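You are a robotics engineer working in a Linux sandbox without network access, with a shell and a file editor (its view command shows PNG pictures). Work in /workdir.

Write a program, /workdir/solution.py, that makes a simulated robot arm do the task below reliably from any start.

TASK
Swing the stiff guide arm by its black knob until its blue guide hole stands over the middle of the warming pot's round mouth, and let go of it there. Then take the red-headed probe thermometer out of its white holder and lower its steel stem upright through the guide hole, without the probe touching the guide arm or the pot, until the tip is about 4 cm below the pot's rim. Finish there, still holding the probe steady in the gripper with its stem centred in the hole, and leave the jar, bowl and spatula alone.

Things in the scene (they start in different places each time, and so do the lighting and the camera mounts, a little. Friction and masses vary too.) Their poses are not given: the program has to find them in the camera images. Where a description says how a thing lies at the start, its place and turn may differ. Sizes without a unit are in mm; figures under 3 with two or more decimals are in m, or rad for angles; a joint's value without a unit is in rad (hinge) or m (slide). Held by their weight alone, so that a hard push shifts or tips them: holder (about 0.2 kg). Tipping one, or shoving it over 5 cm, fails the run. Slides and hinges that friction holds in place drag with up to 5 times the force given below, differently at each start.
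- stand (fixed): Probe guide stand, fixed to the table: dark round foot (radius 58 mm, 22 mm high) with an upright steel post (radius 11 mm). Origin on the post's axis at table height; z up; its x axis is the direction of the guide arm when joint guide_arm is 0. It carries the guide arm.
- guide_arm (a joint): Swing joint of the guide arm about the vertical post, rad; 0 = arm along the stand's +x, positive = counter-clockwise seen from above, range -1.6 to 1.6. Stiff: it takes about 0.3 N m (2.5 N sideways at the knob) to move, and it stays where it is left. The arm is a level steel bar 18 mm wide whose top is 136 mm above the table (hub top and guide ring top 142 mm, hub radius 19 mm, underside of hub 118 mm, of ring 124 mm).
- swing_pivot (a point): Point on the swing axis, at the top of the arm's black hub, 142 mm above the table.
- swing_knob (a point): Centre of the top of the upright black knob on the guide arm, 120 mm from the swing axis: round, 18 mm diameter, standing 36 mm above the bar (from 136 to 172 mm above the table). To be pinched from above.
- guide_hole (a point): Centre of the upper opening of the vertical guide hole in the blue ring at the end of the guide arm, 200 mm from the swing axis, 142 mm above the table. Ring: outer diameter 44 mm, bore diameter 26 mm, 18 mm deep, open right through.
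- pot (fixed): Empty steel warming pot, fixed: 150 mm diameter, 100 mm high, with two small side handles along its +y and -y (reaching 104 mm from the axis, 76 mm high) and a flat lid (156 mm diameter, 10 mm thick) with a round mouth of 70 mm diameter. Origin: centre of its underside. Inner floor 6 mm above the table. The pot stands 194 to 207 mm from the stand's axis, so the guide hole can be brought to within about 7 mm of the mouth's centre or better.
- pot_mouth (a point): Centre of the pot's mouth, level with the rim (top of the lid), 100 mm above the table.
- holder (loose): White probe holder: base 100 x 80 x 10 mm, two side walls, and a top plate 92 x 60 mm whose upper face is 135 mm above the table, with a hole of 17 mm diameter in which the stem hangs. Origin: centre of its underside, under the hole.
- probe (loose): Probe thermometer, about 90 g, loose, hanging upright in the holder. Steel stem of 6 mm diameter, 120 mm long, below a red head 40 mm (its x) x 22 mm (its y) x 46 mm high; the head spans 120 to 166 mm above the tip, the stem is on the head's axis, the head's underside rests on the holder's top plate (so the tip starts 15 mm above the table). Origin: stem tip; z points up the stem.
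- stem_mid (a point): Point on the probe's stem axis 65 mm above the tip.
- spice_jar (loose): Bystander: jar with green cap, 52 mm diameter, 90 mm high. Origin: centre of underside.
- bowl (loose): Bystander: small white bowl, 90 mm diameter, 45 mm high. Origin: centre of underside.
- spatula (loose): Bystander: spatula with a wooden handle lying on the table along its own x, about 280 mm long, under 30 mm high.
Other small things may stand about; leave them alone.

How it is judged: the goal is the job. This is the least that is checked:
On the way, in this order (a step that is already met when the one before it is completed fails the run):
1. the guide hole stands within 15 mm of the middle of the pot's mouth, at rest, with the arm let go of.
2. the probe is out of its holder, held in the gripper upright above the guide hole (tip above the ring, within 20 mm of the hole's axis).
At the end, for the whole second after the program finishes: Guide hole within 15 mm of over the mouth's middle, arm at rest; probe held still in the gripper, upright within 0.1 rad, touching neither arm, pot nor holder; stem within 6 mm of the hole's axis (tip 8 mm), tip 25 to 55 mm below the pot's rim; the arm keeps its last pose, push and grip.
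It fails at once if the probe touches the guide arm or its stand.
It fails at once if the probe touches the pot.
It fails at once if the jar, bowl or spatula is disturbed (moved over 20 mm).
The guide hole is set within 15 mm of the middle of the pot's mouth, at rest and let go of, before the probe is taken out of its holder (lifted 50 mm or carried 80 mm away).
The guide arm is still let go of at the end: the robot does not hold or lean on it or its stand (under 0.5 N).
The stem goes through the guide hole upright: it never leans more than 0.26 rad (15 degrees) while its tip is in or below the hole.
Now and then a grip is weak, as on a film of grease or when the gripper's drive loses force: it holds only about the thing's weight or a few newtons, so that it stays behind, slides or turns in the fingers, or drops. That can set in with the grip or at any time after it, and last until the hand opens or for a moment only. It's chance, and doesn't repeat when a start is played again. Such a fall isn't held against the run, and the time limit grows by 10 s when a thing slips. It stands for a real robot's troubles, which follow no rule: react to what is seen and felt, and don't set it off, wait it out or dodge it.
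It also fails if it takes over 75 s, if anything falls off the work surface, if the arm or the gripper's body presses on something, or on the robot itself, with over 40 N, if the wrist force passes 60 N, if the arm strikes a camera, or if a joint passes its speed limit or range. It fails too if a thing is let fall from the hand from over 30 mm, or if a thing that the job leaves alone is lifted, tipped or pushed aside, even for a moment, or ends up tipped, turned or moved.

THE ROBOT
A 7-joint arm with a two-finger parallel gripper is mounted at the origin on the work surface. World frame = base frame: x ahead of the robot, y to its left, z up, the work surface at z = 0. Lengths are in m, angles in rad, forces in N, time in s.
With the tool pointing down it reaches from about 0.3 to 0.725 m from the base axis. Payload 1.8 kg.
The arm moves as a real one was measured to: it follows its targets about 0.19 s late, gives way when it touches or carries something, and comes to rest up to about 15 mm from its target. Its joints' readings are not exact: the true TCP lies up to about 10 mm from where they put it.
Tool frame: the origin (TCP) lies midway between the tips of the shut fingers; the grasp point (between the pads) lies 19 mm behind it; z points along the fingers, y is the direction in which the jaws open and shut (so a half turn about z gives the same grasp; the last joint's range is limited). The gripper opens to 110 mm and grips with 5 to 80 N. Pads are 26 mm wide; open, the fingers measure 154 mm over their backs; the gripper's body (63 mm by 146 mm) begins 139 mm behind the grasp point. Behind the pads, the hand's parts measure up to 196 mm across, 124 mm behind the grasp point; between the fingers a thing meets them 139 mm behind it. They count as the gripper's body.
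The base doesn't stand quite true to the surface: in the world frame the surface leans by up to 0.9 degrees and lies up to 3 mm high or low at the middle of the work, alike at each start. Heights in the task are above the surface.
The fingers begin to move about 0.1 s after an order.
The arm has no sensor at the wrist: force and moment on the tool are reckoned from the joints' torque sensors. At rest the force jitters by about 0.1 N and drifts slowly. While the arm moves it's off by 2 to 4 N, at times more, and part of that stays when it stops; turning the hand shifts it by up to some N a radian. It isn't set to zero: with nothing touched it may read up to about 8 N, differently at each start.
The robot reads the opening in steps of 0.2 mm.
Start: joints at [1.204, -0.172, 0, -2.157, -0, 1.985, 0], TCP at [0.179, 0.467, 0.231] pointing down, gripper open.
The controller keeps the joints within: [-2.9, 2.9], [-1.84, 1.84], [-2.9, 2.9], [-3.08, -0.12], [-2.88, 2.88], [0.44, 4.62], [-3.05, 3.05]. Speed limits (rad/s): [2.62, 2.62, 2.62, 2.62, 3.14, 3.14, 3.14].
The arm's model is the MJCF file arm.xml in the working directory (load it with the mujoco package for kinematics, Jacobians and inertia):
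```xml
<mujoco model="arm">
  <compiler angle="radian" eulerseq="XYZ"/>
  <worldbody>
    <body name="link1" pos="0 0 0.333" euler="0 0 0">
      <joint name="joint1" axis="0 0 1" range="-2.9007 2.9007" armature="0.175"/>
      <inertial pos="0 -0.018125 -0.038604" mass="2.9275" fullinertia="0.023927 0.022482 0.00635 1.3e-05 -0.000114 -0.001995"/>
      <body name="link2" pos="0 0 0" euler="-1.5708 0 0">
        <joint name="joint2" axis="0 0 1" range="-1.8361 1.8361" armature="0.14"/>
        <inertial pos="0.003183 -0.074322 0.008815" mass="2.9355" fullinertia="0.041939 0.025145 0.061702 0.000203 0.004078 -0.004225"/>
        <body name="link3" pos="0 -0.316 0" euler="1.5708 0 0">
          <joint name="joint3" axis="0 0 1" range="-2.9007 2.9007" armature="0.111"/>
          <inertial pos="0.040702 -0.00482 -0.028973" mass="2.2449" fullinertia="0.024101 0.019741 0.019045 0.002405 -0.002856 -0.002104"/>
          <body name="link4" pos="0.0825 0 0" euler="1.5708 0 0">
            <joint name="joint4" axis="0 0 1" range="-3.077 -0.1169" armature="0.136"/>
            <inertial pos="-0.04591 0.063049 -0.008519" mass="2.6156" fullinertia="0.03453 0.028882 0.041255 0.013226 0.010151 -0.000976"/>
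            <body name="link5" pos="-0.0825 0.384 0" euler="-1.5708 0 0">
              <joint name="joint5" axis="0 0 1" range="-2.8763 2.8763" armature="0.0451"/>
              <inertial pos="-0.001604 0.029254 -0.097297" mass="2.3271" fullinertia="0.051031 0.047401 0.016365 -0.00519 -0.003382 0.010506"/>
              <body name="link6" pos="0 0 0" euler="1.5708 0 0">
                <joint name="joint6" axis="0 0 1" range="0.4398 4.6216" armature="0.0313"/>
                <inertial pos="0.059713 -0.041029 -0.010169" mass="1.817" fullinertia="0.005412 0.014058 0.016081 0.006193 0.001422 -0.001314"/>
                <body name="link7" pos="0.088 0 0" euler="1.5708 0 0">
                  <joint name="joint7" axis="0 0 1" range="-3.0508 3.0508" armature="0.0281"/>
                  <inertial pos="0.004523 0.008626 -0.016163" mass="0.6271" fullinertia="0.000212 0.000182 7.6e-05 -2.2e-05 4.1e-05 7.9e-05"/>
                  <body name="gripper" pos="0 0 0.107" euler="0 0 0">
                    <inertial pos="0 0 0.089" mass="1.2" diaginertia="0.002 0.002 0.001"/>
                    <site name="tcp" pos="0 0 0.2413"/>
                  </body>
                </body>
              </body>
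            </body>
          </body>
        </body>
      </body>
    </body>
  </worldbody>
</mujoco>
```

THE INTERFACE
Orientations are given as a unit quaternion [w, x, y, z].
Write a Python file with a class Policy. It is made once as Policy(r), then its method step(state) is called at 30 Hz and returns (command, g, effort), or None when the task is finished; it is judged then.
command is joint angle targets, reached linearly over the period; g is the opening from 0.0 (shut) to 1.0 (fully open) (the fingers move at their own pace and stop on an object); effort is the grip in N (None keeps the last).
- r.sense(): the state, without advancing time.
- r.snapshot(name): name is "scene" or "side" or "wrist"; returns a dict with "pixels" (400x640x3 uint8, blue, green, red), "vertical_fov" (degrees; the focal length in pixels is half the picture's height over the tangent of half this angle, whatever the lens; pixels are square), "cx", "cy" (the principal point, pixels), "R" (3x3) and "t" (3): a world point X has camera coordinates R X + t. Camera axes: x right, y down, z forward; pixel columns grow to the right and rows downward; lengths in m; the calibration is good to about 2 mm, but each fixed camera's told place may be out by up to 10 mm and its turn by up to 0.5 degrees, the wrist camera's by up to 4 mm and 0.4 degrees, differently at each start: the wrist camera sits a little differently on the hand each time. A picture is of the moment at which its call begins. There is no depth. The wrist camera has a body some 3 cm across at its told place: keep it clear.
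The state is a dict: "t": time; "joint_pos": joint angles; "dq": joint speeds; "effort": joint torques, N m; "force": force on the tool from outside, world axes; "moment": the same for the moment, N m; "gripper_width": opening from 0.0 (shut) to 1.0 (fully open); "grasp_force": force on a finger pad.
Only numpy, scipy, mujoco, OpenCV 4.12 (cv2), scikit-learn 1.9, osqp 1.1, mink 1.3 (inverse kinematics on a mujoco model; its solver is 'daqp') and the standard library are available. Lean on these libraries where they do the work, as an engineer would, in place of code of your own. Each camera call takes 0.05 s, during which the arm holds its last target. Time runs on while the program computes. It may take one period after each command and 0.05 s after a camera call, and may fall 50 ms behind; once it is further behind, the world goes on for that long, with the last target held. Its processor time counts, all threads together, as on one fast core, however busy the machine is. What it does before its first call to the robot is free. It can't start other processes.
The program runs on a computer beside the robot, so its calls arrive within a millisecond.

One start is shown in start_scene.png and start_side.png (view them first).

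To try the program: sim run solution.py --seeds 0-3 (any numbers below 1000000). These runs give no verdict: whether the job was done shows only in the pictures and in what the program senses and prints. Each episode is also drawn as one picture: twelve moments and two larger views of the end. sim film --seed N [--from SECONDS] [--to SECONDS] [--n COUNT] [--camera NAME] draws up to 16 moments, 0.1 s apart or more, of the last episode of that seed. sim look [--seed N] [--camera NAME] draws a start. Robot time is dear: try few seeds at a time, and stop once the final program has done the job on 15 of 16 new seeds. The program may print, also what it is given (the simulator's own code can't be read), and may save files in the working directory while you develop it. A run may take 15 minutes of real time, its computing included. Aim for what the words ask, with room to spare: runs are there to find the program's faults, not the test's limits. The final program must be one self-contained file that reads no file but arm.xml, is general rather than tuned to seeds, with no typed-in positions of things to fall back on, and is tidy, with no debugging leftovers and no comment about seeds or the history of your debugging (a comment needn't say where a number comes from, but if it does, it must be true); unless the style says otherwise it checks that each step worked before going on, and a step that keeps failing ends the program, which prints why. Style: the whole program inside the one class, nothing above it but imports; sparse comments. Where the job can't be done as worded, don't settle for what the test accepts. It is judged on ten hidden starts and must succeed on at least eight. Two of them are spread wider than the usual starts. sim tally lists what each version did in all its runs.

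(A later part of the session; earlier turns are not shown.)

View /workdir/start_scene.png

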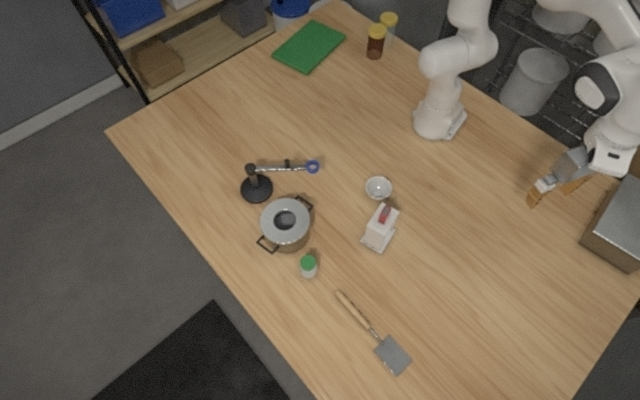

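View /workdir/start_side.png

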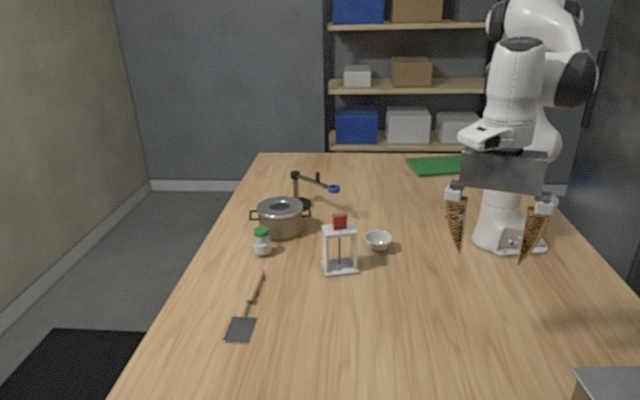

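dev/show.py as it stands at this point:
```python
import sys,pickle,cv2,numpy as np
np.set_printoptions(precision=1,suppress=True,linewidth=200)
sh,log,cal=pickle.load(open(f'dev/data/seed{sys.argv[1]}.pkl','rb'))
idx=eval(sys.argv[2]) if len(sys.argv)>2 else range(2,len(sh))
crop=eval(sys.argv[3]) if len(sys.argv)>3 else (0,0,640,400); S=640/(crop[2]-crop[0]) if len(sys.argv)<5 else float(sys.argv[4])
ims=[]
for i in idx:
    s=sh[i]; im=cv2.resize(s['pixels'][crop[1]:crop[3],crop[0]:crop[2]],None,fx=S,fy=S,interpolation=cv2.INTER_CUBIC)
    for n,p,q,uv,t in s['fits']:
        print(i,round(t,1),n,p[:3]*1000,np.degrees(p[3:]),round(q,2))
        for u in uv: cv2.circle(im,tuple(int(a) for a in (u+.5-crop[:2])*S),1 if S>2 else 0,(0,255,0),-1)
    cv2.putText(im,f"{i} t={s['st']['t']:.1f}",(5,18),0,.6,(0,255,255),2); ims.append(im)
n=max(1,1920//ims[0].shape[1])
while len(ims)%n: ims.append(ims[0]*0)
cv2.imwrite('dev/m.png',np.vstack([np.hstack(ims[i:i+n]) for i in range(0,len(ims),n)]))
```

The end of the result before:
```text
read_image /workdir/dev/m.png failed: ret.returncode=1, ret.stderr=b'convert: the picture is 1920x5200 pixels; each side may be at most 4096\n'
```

```bash
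cd /workdir; cat > dev/lg.py <<'E'
import sys,pickle,numpy as np
np.set_printoptions(precision=1,suppress=True,linewidth=200)
sh,log,cal=pickle.load(open(f'dev/data/seed{sys.argv[1]}.pkl','rb'))
a,b,k=float(sys.argv[2]),float(sys.argv[3]),int(sys.argv[4])
for st,g,p,o,I in log[::k]:
    if a<=st['t']<=b: print('%.2f'%st['t'],g[:3]*1000,'%.2f'%g[3],(p-g[:3])*1000,'F',st['force'],'w %.1f gf %.1f'%(st['gripper_width']*110,st['grasp_force']),I)
E
python dev/lg.py 0 10.5 25 5; python dev/show.py 0 '[2,3,4,5,6,7,10,27,28]' >/dev/null
```

View /workdir/dev/m.png

```text
10.58 [ 591.1 -104.8  204.9] 2.42 [-1.1 -0.4  0.3] F [-8.2 -2.1 -2.7] w 60.1 gf 0.0 [-0.3 -0.8 -0.3 -0.5  0.1 -0.   0. ]
10.75 [ 591.1 -104.8  197.7] 2.42 [-0.3 -0.5  6.3] F [-8.2 -2.1 -1.2] w 60.1 gf 0.0 [-0.3 -0.8 -0.3 -0.5  0.1 -0.   0. ]
10.92 [ 591.1 -104.8  181.7] 2.42 [-0.4 -0.5 11.2] F [-8.  -1.4 -1.8] w 60.1 gf 0.0 [-0.2 -0.7 -0.3 -0.6  0.1 -0.   0. ]
11.08 [ 591.1 -104.8  163.2] 2.42 [-0.7 -0.4 10.1] F [-8.8 -2.6 -3.7] w 60.1 gf 0.0 [-0.2 -0.7 -0.3 -0.5  0.1 -0.   0. ]
11.25 [ 591.1 -104.8  150.2] 2.42 [-0.3 -0.5  5.3] F [-9.5 -2.7 -3.9] w 60.1 gf 0.0 [-0.2 -0.8 -0.3 -0.4  0.1 -0.   0. ]
11.42 [ 591.1 -104.8  146.5] 2.42 [-0.1 -0.5  1. ] F [-9.5 -2.3 -3.9] w 60.1 gf 0.0 [-0.2 -0.8 -0.3 -0.4  0.1 -0.   0. ]
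11.58 [ 591.1 -104.8  146.5] 2.42 [-0.  -0.5  0.5] F [-9.3 -2.  -3.6] w 60.1 gf 0.0 [-0.1 -0.8 -0.2 -0.4  0.1 -0.   0. ]
11.75 [ 591.1 -104.8  146.5] 2.42 [0.4 0.1 0.6] F [-8.9 -5.3 -4.8] w 15.1 gf 30.0 [-0.1 -0.8 -0.2 -0.4  0.1 -0.   0. ]
11.92 [ 591.1 -104.7  146.5] 2.42 [ 0.3 -0.1  0.6] F [-8.  -2.5 -4.4] w 15.1 gf 30.0 [-0.1 -0.7 -0.2 -0.5  0.1 -0.   0. ]
12.08 [ 592.1 -103.5  146.5] 2.41 [-0.5 -1.2  0.5] F [-9.6 -3.5 -2.6] w 15.1 gf 30.0 [-0.1 -0.7 -0.2 -0.5  0.1 -0.1  0. ]
12.25 [ 594.9 -100.   146.5] 2.37 [-3.4 -4.5  0.5] F [-10.5  -5.   -2.6] w 15.1 gf 30.0 [ 0.  -0.6 -0.2 -0.5  0.1 -0.   0.1]
12.42 [600.4 -94.1 146.5] 2.30 [-8.3 -9.8  0.5] F [-13.2  -6.3  -1.9] w 15.1 gf 30.0 [ 0.4 -0.6  0.1 -0.5  0.1  0.   0.1]
12.58 [608.8 -86.3 146.5] 2.21 [-10.6 -10.    0.6] F [-10.3  -5.6  -1.4] w 15.1 gf 30.0 [ 0.9 -0.5  0.6 -0.4  0.2  0.1  0.2]
12.75 [620.  -77.9 146.5] 2.09 [-11.8  -8.3   0.8] F [-11.9  -4.4   0.1] w 15.1 gf 30.1 [ 1.2 -0.4  0.9 -0.3  0.2  0.2  0.2]
12.92 [633.4 -70.3 146.5] 1.96 [-14.   -7.1   1. ] F [-12.4  -5.1  -0.2] w 15.1 gf 30.1 [ 1.5 -0.3  1.1 -0.2  0.2  0.3  0.2]
13.08 [647.7 -64.4 146.5] 1.83 [-14.4  -4.6   1.2] F [-10.6  -1.5   1.4] w 15.1 gf 30.1 [ 1.6 -0.2  1.3 -0.1  0.2  0.5  0.2]
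13.25 [661.2 -60.7 146.5] 1.72 [-13.6  -2.2   1.4] F [-12.3  -1.5  -0.9] w 15.1 gf 30.2 [ 1.7 -0.1  1.4 -0.   0.3  0.6  0.2]
13.42 [672.5 -58.9 146.5] 1.62 [-11.8  -0.2   1.7] F [-12.8   1.8   1. ] w 15.1 gf 30.2 [1.6 0.1 1.4 0.  0.3 0.7 0.2]
13.58 [680.5 -58.2 146.5] 1.55 [-9.3  1.1  1.9] F [-10.    0.9   1.1] w 15.1 gf 30.2 [1.5 0.3 1.4 0.1 0.3 0.8 0.1]
13.75 [685.1 -58.1 146.5] 1.52 [-6.7  1.7  2. ] F [-8.3  1.4  0.7] w 15.1 gf 30.1 [1.4 0.5 1.3 0.1 0.3 1.  0.1]
13.92 [686.6 -58.1 146.5] 1.50 [-4.7  1.9  2. ] F [-10.    2.7   1.9] w 15.1 gf 30.1 [1.2 0.6 1.2 0.1 0.3 1.1 0.1]
14.08 [686.7 -58.1 146.5] 1.50 [-3.9  1.9  2. ] F [-10.5   3.4   2. ] w 15.1 gf 30.1 [1.  0.8 1.1 0.1 0.3 1.1 0.1]
14.25 [686.7 -58.1 146.5] 1.50 [-3.9  1.9  2. ] F [-10.6   3.4   2.1] w 15.1 gf 30.1 [0.9 1.  1.1 0.1 0.3 1.2 0.1]
14.42 [686.7 -58.1 146.5] 1.50 [-3.9  1.9  2. ] F [-10.5   3.5   2.1] w 15.1 gf 30.1 [0.7 1.2 1.  0.1 0.3 1.3 0. ]
14.58 [686.7 -58.1 146.5] 1.50 [-3.9  1.9  2. ] F [-10.5   3.5   2. ] w 15.1 gf 30.1 [0.5 1.4 0.9 0.1 0.3 1.4 0. ]
14.75 [686.7 -58.1 146.5] 1.50 [-3.9  1.9  2. ] F [-10.6   3.5   2. ] w 15.1 gf 30.1 [0.3 1.6 0.8 0.1 0.3 1.5 0. ]
14.92 [686.7 -58.1 146.5] 1.50 [-3.9  1.9  2. ] F [-10.4   3.7   2. ] w 15.1 gf 30.1 [0.2 1.8 0.7 0.2 0.3 1.6 0. ]
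15.08 [686.7 -58.1 146.5] 1.50 [-3.9  1.9  2. ] F [-10.6   4.1   2.3] w 15.1 gf 30.1 [ 0.   2.   0.6  0.2  0.3  1.7 -0. ]
15.25 [686.7 -58.1 146.5] 1.50 [-3.9  1.8  2. ] F [-10.7   4.2   2.7] w 15.1 gf 30.1 [-0.2  2.2  0.5  0.2  0.2  1.8 -0. ]
15.42 [686.7 -58.1 146.5] 1.50 [-3.9  1.8  2. ] F [-10.8   4.3   2.8] w 15.1 gf 30.1 [-0.3  2.3  0.5  0.2  0.2  1.9 -0. ]
15.58 [686.7 -58.1 146.5] 1.50 [-3.9  1.8  2. ] F [-10.8   4.4   3.1] w 15.1 gf 30.1 [-0.5  2.5  0.4  0.2  0.2  2.  -0.1]
15.75 [686.7 -58.1 146.5] 1.50 [-3.6  1.8  2. ] F [-10.3   4.8   3.4] w 15.1 gf 30.1 [-0.6  2.7  0.3  0.2  0.2  2.  -0.1]
15.97 [687.8 -58.1 146.5] 1.49 [-3.7  1.8  1.9] F [-11.3   5.9   4.2] w 15.1 gf 30.1 [-0.7  2.9  0.2  0.2  0.2  2.1 -0.1]
16.13 [690.  -58.1 146.5] 1.48 [-0.1  2.   2. ] F [-11.8   5.9   5.7] w 15.1 gf 30.0 [-0.9  3.   0.1  0.1  0.2  2.1 -0.1]
16.30 [690.7 -58.2 146.5] 1.47 [2.2 2.  2. ] F [-10.9   5.3   6.2] w 15.1 gf 30.0 [-1.1  3.2 -0.1 -0.1  0.2  2.1 -0.1]
16.47 [690.7 -58.2 146.5] 1.47 [2.2 2.  2. ] F [-11.    5.6   6. ] w 15.1 gf 30.0 [-1.3  3.3 -0.2 -0.2  0.2  2.1 -0.1]
16.63 [690.7 -58.2 146.5] 1.47 [2.2 2.  2. ] F [-11.    5.8   5.9] w 15.1 gf 30.0 [-1.4  3.4 -0.3 -0.4  0.2  2.  -0.1]
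16.80 [690.7 -58.2 146.5] 1.47 [2.2 1.9 2. ] F [-10.9   6.    5.9] w 15.1 gf 30.0 [-1.6  3.6 -0.5 -0.6  0.2  2.  -0.1]
16.97 [690.7 -58.2 146.5] 1.47 [2.2 1.9 2. ] F [-11.    6.    5.8] w 15.1 gf 30.0 [-1.7  3.7 -0.6 -0.8  0.2  2.  -0.2]
17.13 [690.7 -58.2 146.5] 1.47 [2.2 1.9 2. ] F [-10.8   6.2   6.3] w 15.1 gf 30.0 [-1.8  3.8 -0.7 -0.9  0.1  1.9 -0.2]
17.30 [690.7 -58.2 146.5] 1.47 [2.2 1.9 2. ] F [-10.7   6.3   6.5] w 15.1 gf 30.0 [-2.   4.  -0.8 -1.1  0.1  1.9 -0.2]
17.47 [690.7 -58.2 146.5] 1.47 [2.1 1.9 1.9] F [-10.6   6.2   6.7] w 15.1 gf 30.0 [-2.1  4.1 -0.9 -1.3  0.1  1.9 -0.2]
17.63 [690.7 -58.2 146.5] 1.47 [2.1 1.9 1.9] F [-10.6   6.4   6.8] w 15.1 gf 30.0 [-2.2  4.2 -1.  -1.4  0.   1.8 -0.2]
17.80 [690.7 -58.2 146.5] 1.47 [2.1 1.9 1.9] F [-10.5   6.7   7.1] w 15.1 gf 30.0 [-2.3  4.4 -1.1 -1.6  0.   1.8 -0.2]
17.97 [690.7 -58.2 146.5] 1.47 [2.1 1.9 1.9] F [-10.4   6.6   7.3] w 15.1 gf 30.0 [-2.4  4.5 -1.2 -1.8 -0.   1.8 -0.3]
18.18 [690.2 -58.2 146.5] 1.47 [2.5 1.8 1.8] F [-10.1   6.7   7.9] w 15.1 gf 30.0 [-2.5  4.6 -1.3 -1.9 -0.   1.8 -0.3]
18.35 [687.6 -58.1 146.5] 1.50 [5.1 1.7 1.8] F [-8.2  5.7  7.2] w 15.1 gf 30.0 [-2.6  4.7 -1.4 -2.1 -0.1  1.7 -0.3]
18.52 [685.4 -58.1 146.5] 1.51 [7.3 1.6 1.6] F [-5.7  5.6  8.1] w 15.1 gf 30.0 [-2.7  4.9 -1.6 -2.2 -0.1  1.5 -0.3]
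18.68 [685.2 -58.1 146.5] 1.52 [7.6 1.6 1.6] F [-5.2  6.   8. ] w 15.1 gf 30.0 [-2.8  5.  -1.7 -2.4 -0.2  1.3 -0.3]
18.85 [685.2 -58.1 146.5] 1.52 [7.6 1.6 1.6] F [-5.2  5.9  7.9] w 15.1 gf 30.0 [-2.8  5.2 -1.8 -2.7 -0.2  1.1 -0.3]
19.02 [685.2 -58.1 146.5] 1.52 [7.6 1.6 1.6] F [-5.2  5.8  7.9] w 15.1 gf 30.0 [-2.9  5.3 -1.9 -2.9 -0.3  0.8 -0.2]
19.18 [685.2 -58.1 146.5] 1.52 [7.6 1.6 1.6] F [-5.1  5.9  7.9] w 15.1 gf 30.0 [-2.9  5.5 -2.  -3.1 -0.4  0.6 -0.2]
19.35 [685.2 -58.1 146.5] 1.52 [7.5 1.6 1.6] F [-4.4  5.8  7.6] w 15.1 gf 30.0 [-2.9  5.6 -2.1 -3.3 -0.4  0.4 -0.2]
19.52 [685.2 -58.1 146.5] 1.52 [7.5 1.6 1.6] F [-3.6  5.8  7.5] w 15.1 gf 30.0 [-3.   5.7 -2.3 -3.5 -0.5  0.2 -0.2]
19.68 [685.2 -58.1 146.5] 1.52 [7.4 1.6 1.6] F [-2.9  5.8  7.4] w 15.1 gf 30.0 [-3.   5.9 -2.4 -3.7 -0.5 -0.1 -0.2]
19.85 [685.2 -58.1 146.5] 1.52 [7.4 1.6 1.6] F [-2.2  5.7  7.2] w 15.1 gf 30.0 [-3.1  6.  -2.5 -4.  -0.6 -0.3 -0.2]
20.02 [685.2 -58.1 146.5] 1.52 [7.3 1.6 1.5] F [-1.5  5.7  7. ] w 15.1 gf 30.0 [-3.1  6.1 -2.6 -4.2 -0.7 -0.5 -0.2]
20.18 [685.2 -58.1 146.5] 1.52 [7.3 1.6 1.5] F [-0.8  5.8  7. ] w 15.1 gf 30.0 [-3.2  6.3 -2.7 -4.4 -0.7 -0.7 -0.2]
20.35 [685.2 -58.1 146.5] 1.52 [7.2 1.6 1.5] F [-0.2  5.8  7.1] w 15.1 gf 30.0 [-3.2  6.4 -2.9 -4.6 -0.8 -0.9 -0.2]
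20.57 [683.8 -58.1 146.5] 1.53 [8.5 1.6 1.4] F [0.7 5.8 8.2] w 15.1 gf 30.0 [-3.3  6.5 -3.  -4.8 -0.8 -1.2 -0.2]
20.73 [681.  -58.2 146.5] 1.55 [10.5  1.6  1.3] F [3.4 7.  8. ] w 15.1 gf 30.0 [-3.3  6.6 -3.1 -5.1 -0.9 -1.4 -0.2]
20.90 [679.6 -58.3 146.5] 1.56 [8.6 1.7 1.3] F [2.5 6.6 7.2] w 15.1 gf 30.0 [-3.4  6.6 -3.2 -5.4 -0.9 -1.5 -0.2]
21.07 [679.6 -58.3 146.5] 1.56 [7.2 1.7 1.2] F [2.7 6.7 7.7] w 15.1 gf 30.0 [-3.4  6.7 -3.3 -5.6 -1.  -1.7 -0.2]
21.23 [679.6 -58.3 146.5] 1.56 [7.2 1.7 1.2] F [2.7 6.9 7.8] w 15.1 gf 30.0 [-3.5  6.7 -3.5 -5.9 -1.1 -1.9 -0.2]
21.40 [679.6 -58.3 146.5] 1.56 [7.2 1.7 1.2] F [2.8 7.1 7.8] w 15.1 gf 30.0 [-3.5  6.8 -3.6 -6.1 -1.1 -2.  -0.2]
21.57 [679.6 -58.3 146.5] 1.56 [7.2 1.7 1.2] F [2.8 7.3 7.7] w 15.1 gf 30.0 [-3.6  6.8 -3.7 -6.4 -1.2 -2.2 -0.2]
21.73 [679.6 -58.3 146.5] 1.56 [7.2 1.7 1.2] F [2.9 7.4 8. ] w 15.1 gf 30.0 [-3.6  6.9 -3.8 -6.6 -1.2 -2.3 -0.2]
21.90 [679.6 -58.3 146.5] 1.56 [7.2 1.7 1.2] F [3.1 7.6 8.5] w 15.1 gf 30.0 [-3.7  6.9 -3.9 -6.9 -1.3 -2.5 -0.2]
22.07 [679.6 -58.3 146.5] 1.56 [7.1 1.6 1.2] F [3.4 7.7 9.2] w 15.1 gf 30.0 [-3.8  7.  -4.1 -7.1 -1.3 -2.7 -0.1]
22.23 [679.6 -58.3 146.5] 1.56 [6.8 1.6 1.1] F [3.3 8.  9.2] w 15.1 gf 30.0 [-3.8  7.  -4.2 -7.4 -1.4 -2.8 -0.1]
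22.40 [679.6 -58.3 146.5] 1.56 [6.4 1.6 1.1] F [3.7 8.3 9.2] w 15.1 gf 30.0 [-3.9  7.1 -4.3 -7.6 -1.5 -2.9 -0.1]
22.57 [679.6 -58.3 146.5] 1.56 [6.  1.6 1.1] F [4.3 8.1 9.2] w 15.1 gf 30.0 [-3.9  7.1 -4.4 -7.9 -1.5 -3.1 -0.1]
22.78 [680.1 -58.1 146.6] 1.56 [5.  1.5 1. ] F [4.8 8.1 8.7] w 15.1 gf 30.0 [-3.6  6.5 -4.1 -7.3 -1.4 -2.9 -0.1]
22.95 [683.7 -57.1 147.3] 1.56 [-0.   0.6  0.5] F [3.6 6.  5. ] w 15.1 gf 30.1 [-1.3  1.5 -1.5 -2.6 -0.4 -0.9  0. ]
23.12 [685.3 -56.6 147.6] 1.56 [-1.2  0.5  0.7] F [-2.   2.  -1.4] w 15.1 gf 30.1 [-0.1 -0.8 -0.3 -0.4  0.1 -0.   0. ]
23.28 [685.3 -56.6 147.6] 1.56 [-1.1  0.6  0.8] F [-1.7  1.6 -2.2] w 19.9 gf 0.0 [-0.1 -0.7 -0.2 -0.4  0.1 -0.   0.1]
23.45 [685.3 -56.6 147.6] 1.56 [-1.1  0.6  0.8] F [-1.8  1.9 -2.8] w 57.7 gf 0.0 [-0.  -0.6 -0.2 -0.4  0.  -0.   0.1]
23.62 [685.3 -56.6 147.6] 1.56 [-1.1  0.6  0.8] F [-1.8  1.7 -3.2] w 59.9 gf 0.0 [ 0.1 -0.5 -0.2 -0.4 -0.   0.   0.1]
23.78 [685.3 -56.6 154.7] 1.56 [-0.9  0.6 -6.1] F [-2.   1.6 -3.5] w 60.1 gf 0.0 [ 0.1 -0.5 -0.2 -0.4 -0.1  0.   0.1]
23.95 [685.3 -56.6 183.1] 1.56 [  1.1   0.4 -21.7] F [-2.4  2.6 -6.4] w 60.1 gf 0.0 [ 0.2 -0.6 -0.2 -0.3 -0.1 -0.   0.1]
24.12 [685.3 -56.6 214.2] 1.56 [  1.1   0.5 -17.3] F [-1.4  2.3 -2.2] w 60.1 gf 0.0 [ 0.2 -0.7 -0.2 -0.2 -0.2 -0.   0.1]
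24.28 [685.3 -56.6 225.4] 1.56 [1.  0.5 0.7] F [-1.1  1.3 -1. ] w 60.1 gf 0.0 [ 0.3 -0.5 -0.2 -0.4 -0.2 -0.1  0.1]
24.45 [685.3 -56.6 225.5] 1.56 [0.3 0.6 1.6] F [-2.2  0.1 -2.4] w 60.1 gf 0.0 [ 0.4 -0.2 -0.2 -0.6 -0.3 -0.1  0.1]
24.67 [685.2 -56.5 222.9] 1.57 [-0.4  0.6  1.9] F [-2.6  2.2 -2. ] w 60.1 gf 0.0 [ 0.4 -0.3 -0.2 -0.6 -0.3 -0.   0.1]
24.83 [684.4 -55.8 208.1] 1.58 [ 2.1  0.8 10.3] F [-2.3  1.6 -0.9] w 60.1 gf 0.0 [ 0.5 -0.3 -0.2 -0.7 -0.4 -0.   0.1]
25.00 [684.2 -55.7 205.5] 1.59 [ 0.3  2.9 -3.3] F [-1.6  1.5 -4.7] w 60.1 gf 0.0 [ 0.4 -0.4 -0.3 -0.6 -0.4 -0.1  0.1]
```

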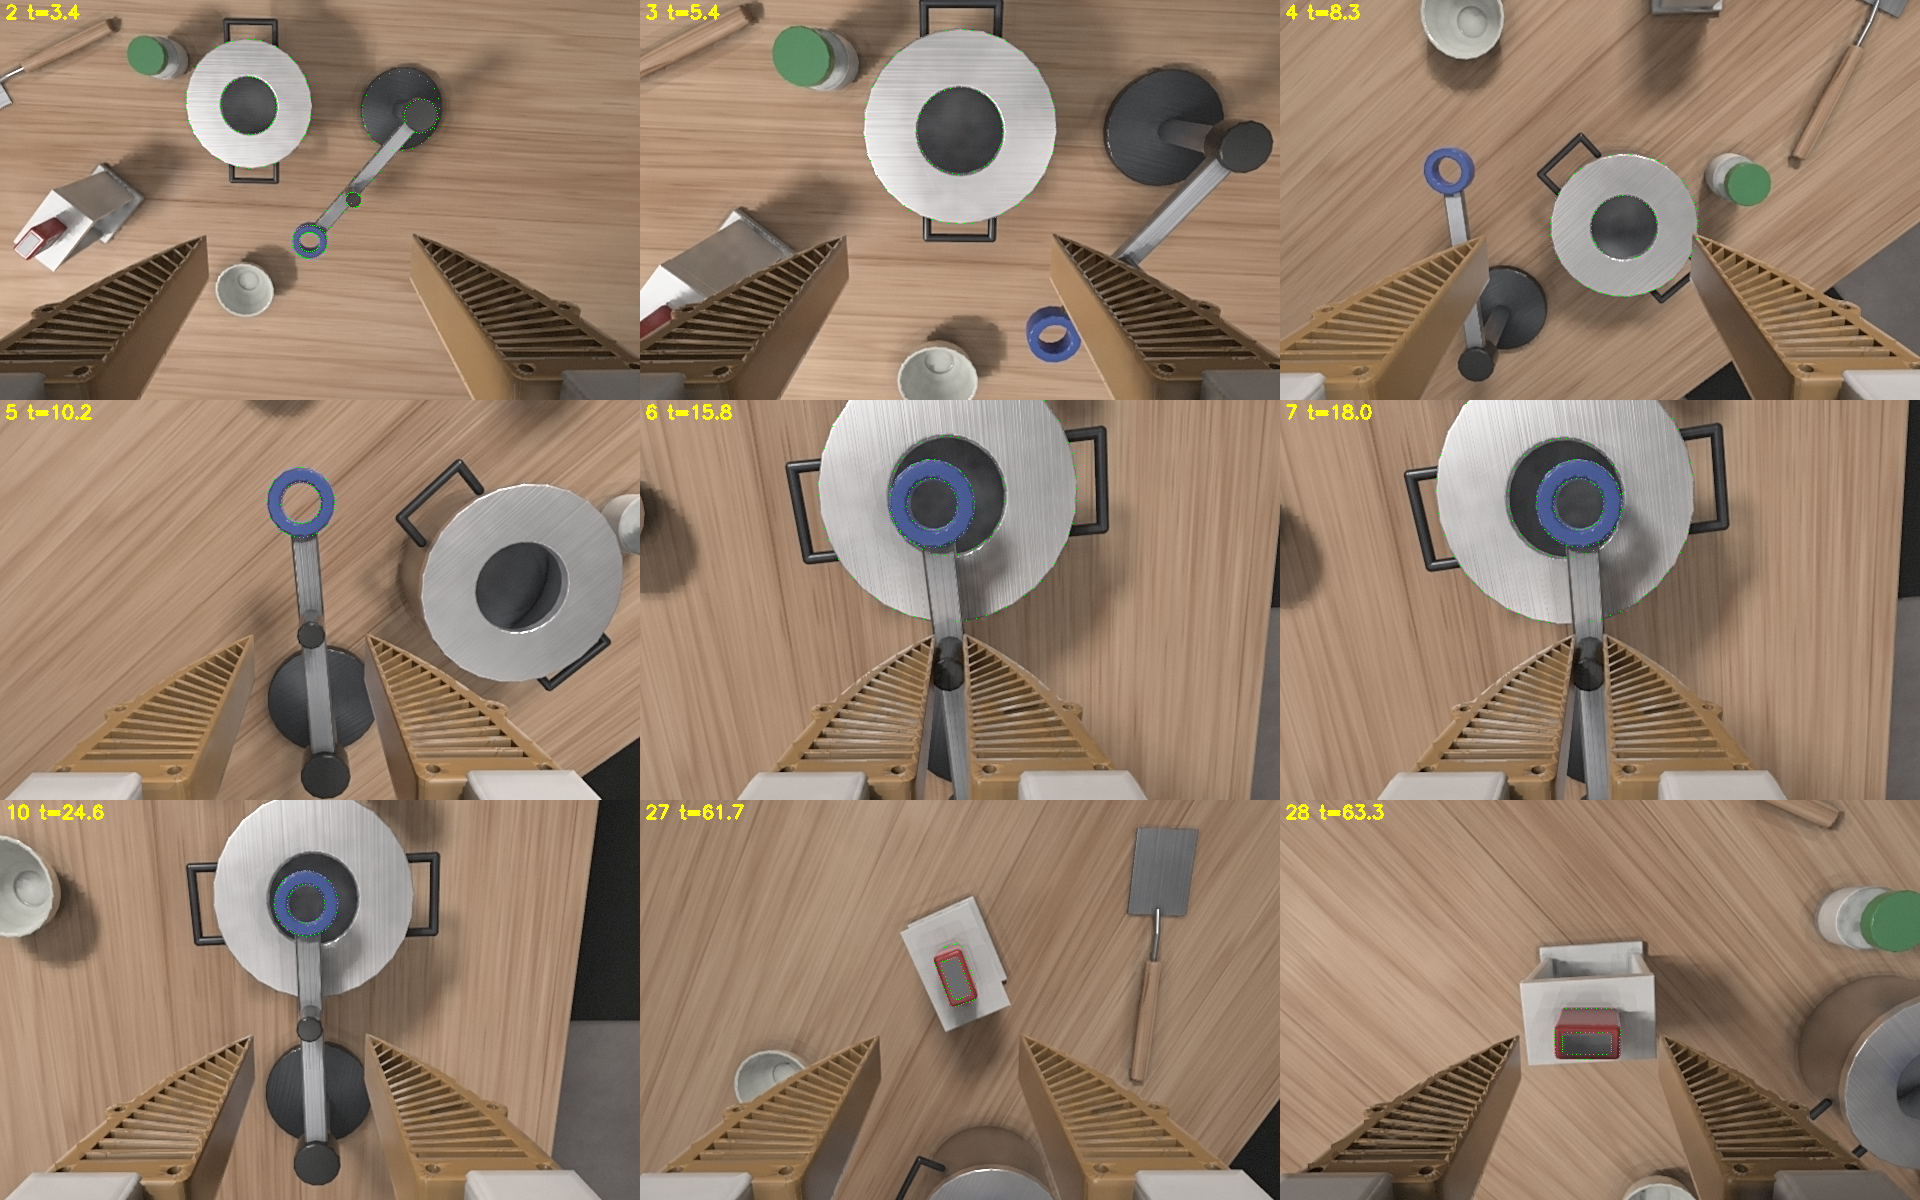

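```bash
cd /workdir; python dev/lg.py 0 64 76 10; python dev/show.py 0 'range(29,len(sh))' '(200,130,420,330)' 2.9 >/dev/null
```

View /workdir/dev/m.png

```text
64.28 [520.  265.4 154.5] 0.83 [ 0.  -0.1  8.6] F [ 3.1 -0.6 -1.7] w 74.9 gf 0.0 [ 0.5 -0.5  0.5 -0.6 -0.4 -0.2  0. ]
64.62 [520.  265.4 142.2] 0.83 [0.2 0.  0.9] F [ 3.8  0.7 -1.9] w 74.9 gf 0.0 [ 0.5 -0.6  0.5 -0.5 -0.4 -0.2  0. ]
65.00 [520.  265.4 142.2] 0.83 [ 0.2 -0.   0.7] F [ 3.9  0.5 -1.7] w 74.9 gf 0.0 [ 0.4 -0.5  0.5 -0.6 -0.4 -0.2  0.1]
65.38 [520.  265.4 144. ] 0.83 [ 0.2 -0.  -1. ] F [ 3.6  0.8 -0.9] w 38.0 gf 40.0 [ 0.4 -0.4  0.5 -0.7 -0.4 -0.2  0.1]
65.72 [520.  265.4 171.7] 0.83 [-0.7 -0.5 -7.9] F [ 4.1  0.3 -3.4] w 38.0 gf 40.0 [ 0.4 -0.6  0.5 -0.5 -0.4 -0.2  0.1]
66.05 [520.  265.4 172.3] 0.83 [-0.5 -0.4  0.9] F [ 4.6 -1.  -4.6] w 38.0 gf 40.0 [ 0.4 -0.5  0.5 -0.6 -0.3 -0.2  0.1]
66.43 [520.  265.4 181.9] 0.83 [-0.1 -0.2 -7.6] F [ 4.8 -0.8 -5.1] w 38.0 gf 40.0 [ 0.3 -0.5  0.5 -0.6 -0.3 -0.1  0.1]
66.77 [520.  265.4 218.1] 0.83 [  0.1  -0.1 -13.8] F [ 4.2  1.7 -5.5] w 38.0 gf 40.0 [ 0.3 -0.8  0.5 -0.3 -0.3 -0.1  0.1]
67.10 [520.  265.4 265.4] 0.83 [ -0.1  -0.3 -14.3] F [ 4.2  1.7 -3.9] w 38.0 gf 40.0 [ 0.3 -0.8  0.5 -0.3 -0.3 -0.2  0.2]
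67.43 [520.  265.4 296.6] 0.83 [ 0.3 -0.  -6.7] F [ 4.3  0.8 -3.4] w 38.0 gf 40.0 [ 0.3 -1.   0.5 -0.3 -0.2 -0.2  0.2]
67.77 [520.  265.4 302.2] 0.83 [ 0.2 -0.1 -1. ] F [ 4.5  0.1 -4.7] w 38.0 gf 40.0 [ 0.3 -1.   0.5 -0.2 -0.2 -0.1  0.2]
68.15 [522.7 261.6 302.2] 0.83 [-2.5  3.6 -1. ] F [ 4.2  0.7 -4.8] w 38.0 gf 40.0 [ 0.2 -1.2  0.5 -0.1 -0.2 -0.1  0.2]
68.48 [566.7 199.1 302.2] 0.83 [-20.   27.9   0.3] F [ 3.6  1.7 -5.4] w 37.9 gf 40.0 [ 0.  -1.2  0.4 -0.1 -0.2 -0.2  0.2]
68.82 [643.   90.6 302.2] 0.83 [-21.   31.7  -1.1] F [ 3.2  1.1 -4.2] w 38.0 gf 40.0 [ 0.1 -1.2  0.4 -0.  -0.2 -0.2  0.1]
69.15 [686.9  28.1 302.2] 0.83 [-5.6  9.5  0.3] F [ 5.4 -0.2 -4.5] w 38.0 gf 40.0 [ 0.  -1.4  0.4 -0.1 -0.2 -0.2  0.1]
69.48 [689.6  24.2 302.2] 0.83 [-0.3  0.7  0.2] F [ 3.3  1.4 -5.1] w 37.9 gf 40.0 [ 0.1 -1.4  0.4 -0.2 -0.2 -0.2  0.1]
69.87 [689.6  24.2 296.7] 0.83 [-0.3  0.8  3.6] F [ 4.8  1.  -4.4] w 38.0 gf 40.0 [ 0.1 -1.4  0.3 -0.2 -0.2 -0.2  0.1]
70.20 [689.6  24.2 278.8] 0.83 [-0.8  0.8  4.7] F [ 4.2 -0.3 -4.6] w 38.0 gf 40.0 [-0.  -1.4  0.1 -0.1 -0.2 -0.2  0.1]
70.53 [689.6  24.2 273.2] 0.83 [-0.4  0.9 -0.1] F [ 5.   1.7 -2.6] w 38.0 gf 40.0 [-0.1 -1.4 -0.  -0.  -0.2 -0.1  0.1]
70.92 [689.6  24.2 272. ] 0.83 [-0.4  0.8  1.1] F [ 4.8  1.  -2.2] w 38.0 gf 40.0 [-0.2 -1.4 -0.2  0.  -0.2 -0.1  0.1]
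71.25 [689.6  24.2 256.8] 0.83 [-0.   0.4  6. ] F [ 3.7  0.6 -2.7] w 38.0 gf 40.0 [-0.3 -1.3 -0.3 -0.  -0.2 -0.1  0.1]
71.58 [689.6  24.2 244.6] 0.83 [-0.1  0.3  1.1] F [ 4.   0.6 -3.9] w 38.0 gf 40.0 [-0.3 -1.4 -0.4  0.  -0.2 -0.1  0.1]
71.92 [689.6  24.2 244.2] 0.83 [0.2 0.1 0.1] F [ 4.3  0.4 -4.1] w 38.0 gf 40.0 [-0.3 -1.4 -0.4  0.  -0.2 -0.1  0.1]
72.30 [689.6  24.2 235.4] 0.83 [ 0.2 -0.   5.2] F [ 3.5  1.3 -4.2] w 38.0 gf 40.0 [-0.3 -1.4 -0.5 -0.  -0.1 -0.1  0.1]
72.63 [689.6  24.2 218.3] 0.83 [-0.2 -0.1  3.6] F [ 4.6 -0.3 -3. ] w 38.0 gf 40.0 [-0.3 -1.4 -0.5 -0.  -0.1 -0.1  0.1]
72.97 [689.6  24.2 215.2] 0.83 [-0.2 -0.1  0.5] F [ 3.7  0.6 -2.6] w 38.0 gf 40.0 [-0.2 -1.4 -0.5  0.  -0.1 -0.1  0.1]
73.35 [689.6  24.2 212.2] 0.83 [-0.3 -0.1  3.1] F [ 3.3  0.1 -2.9] w 38.0 gf 40.0 [-0.2 -1.3 -0.6 -0.  -0.1 -0.1  0.1]
73.68 [689.6  24.2 195.1] 0.83 [-0.4 -0.2  5.7] F [ 4.6  1.2 -3.5] w 38.0 gf 40.0 [-0.2 -1.2 -0.6 -0.1 -0.1 -0.1  0.1]
```

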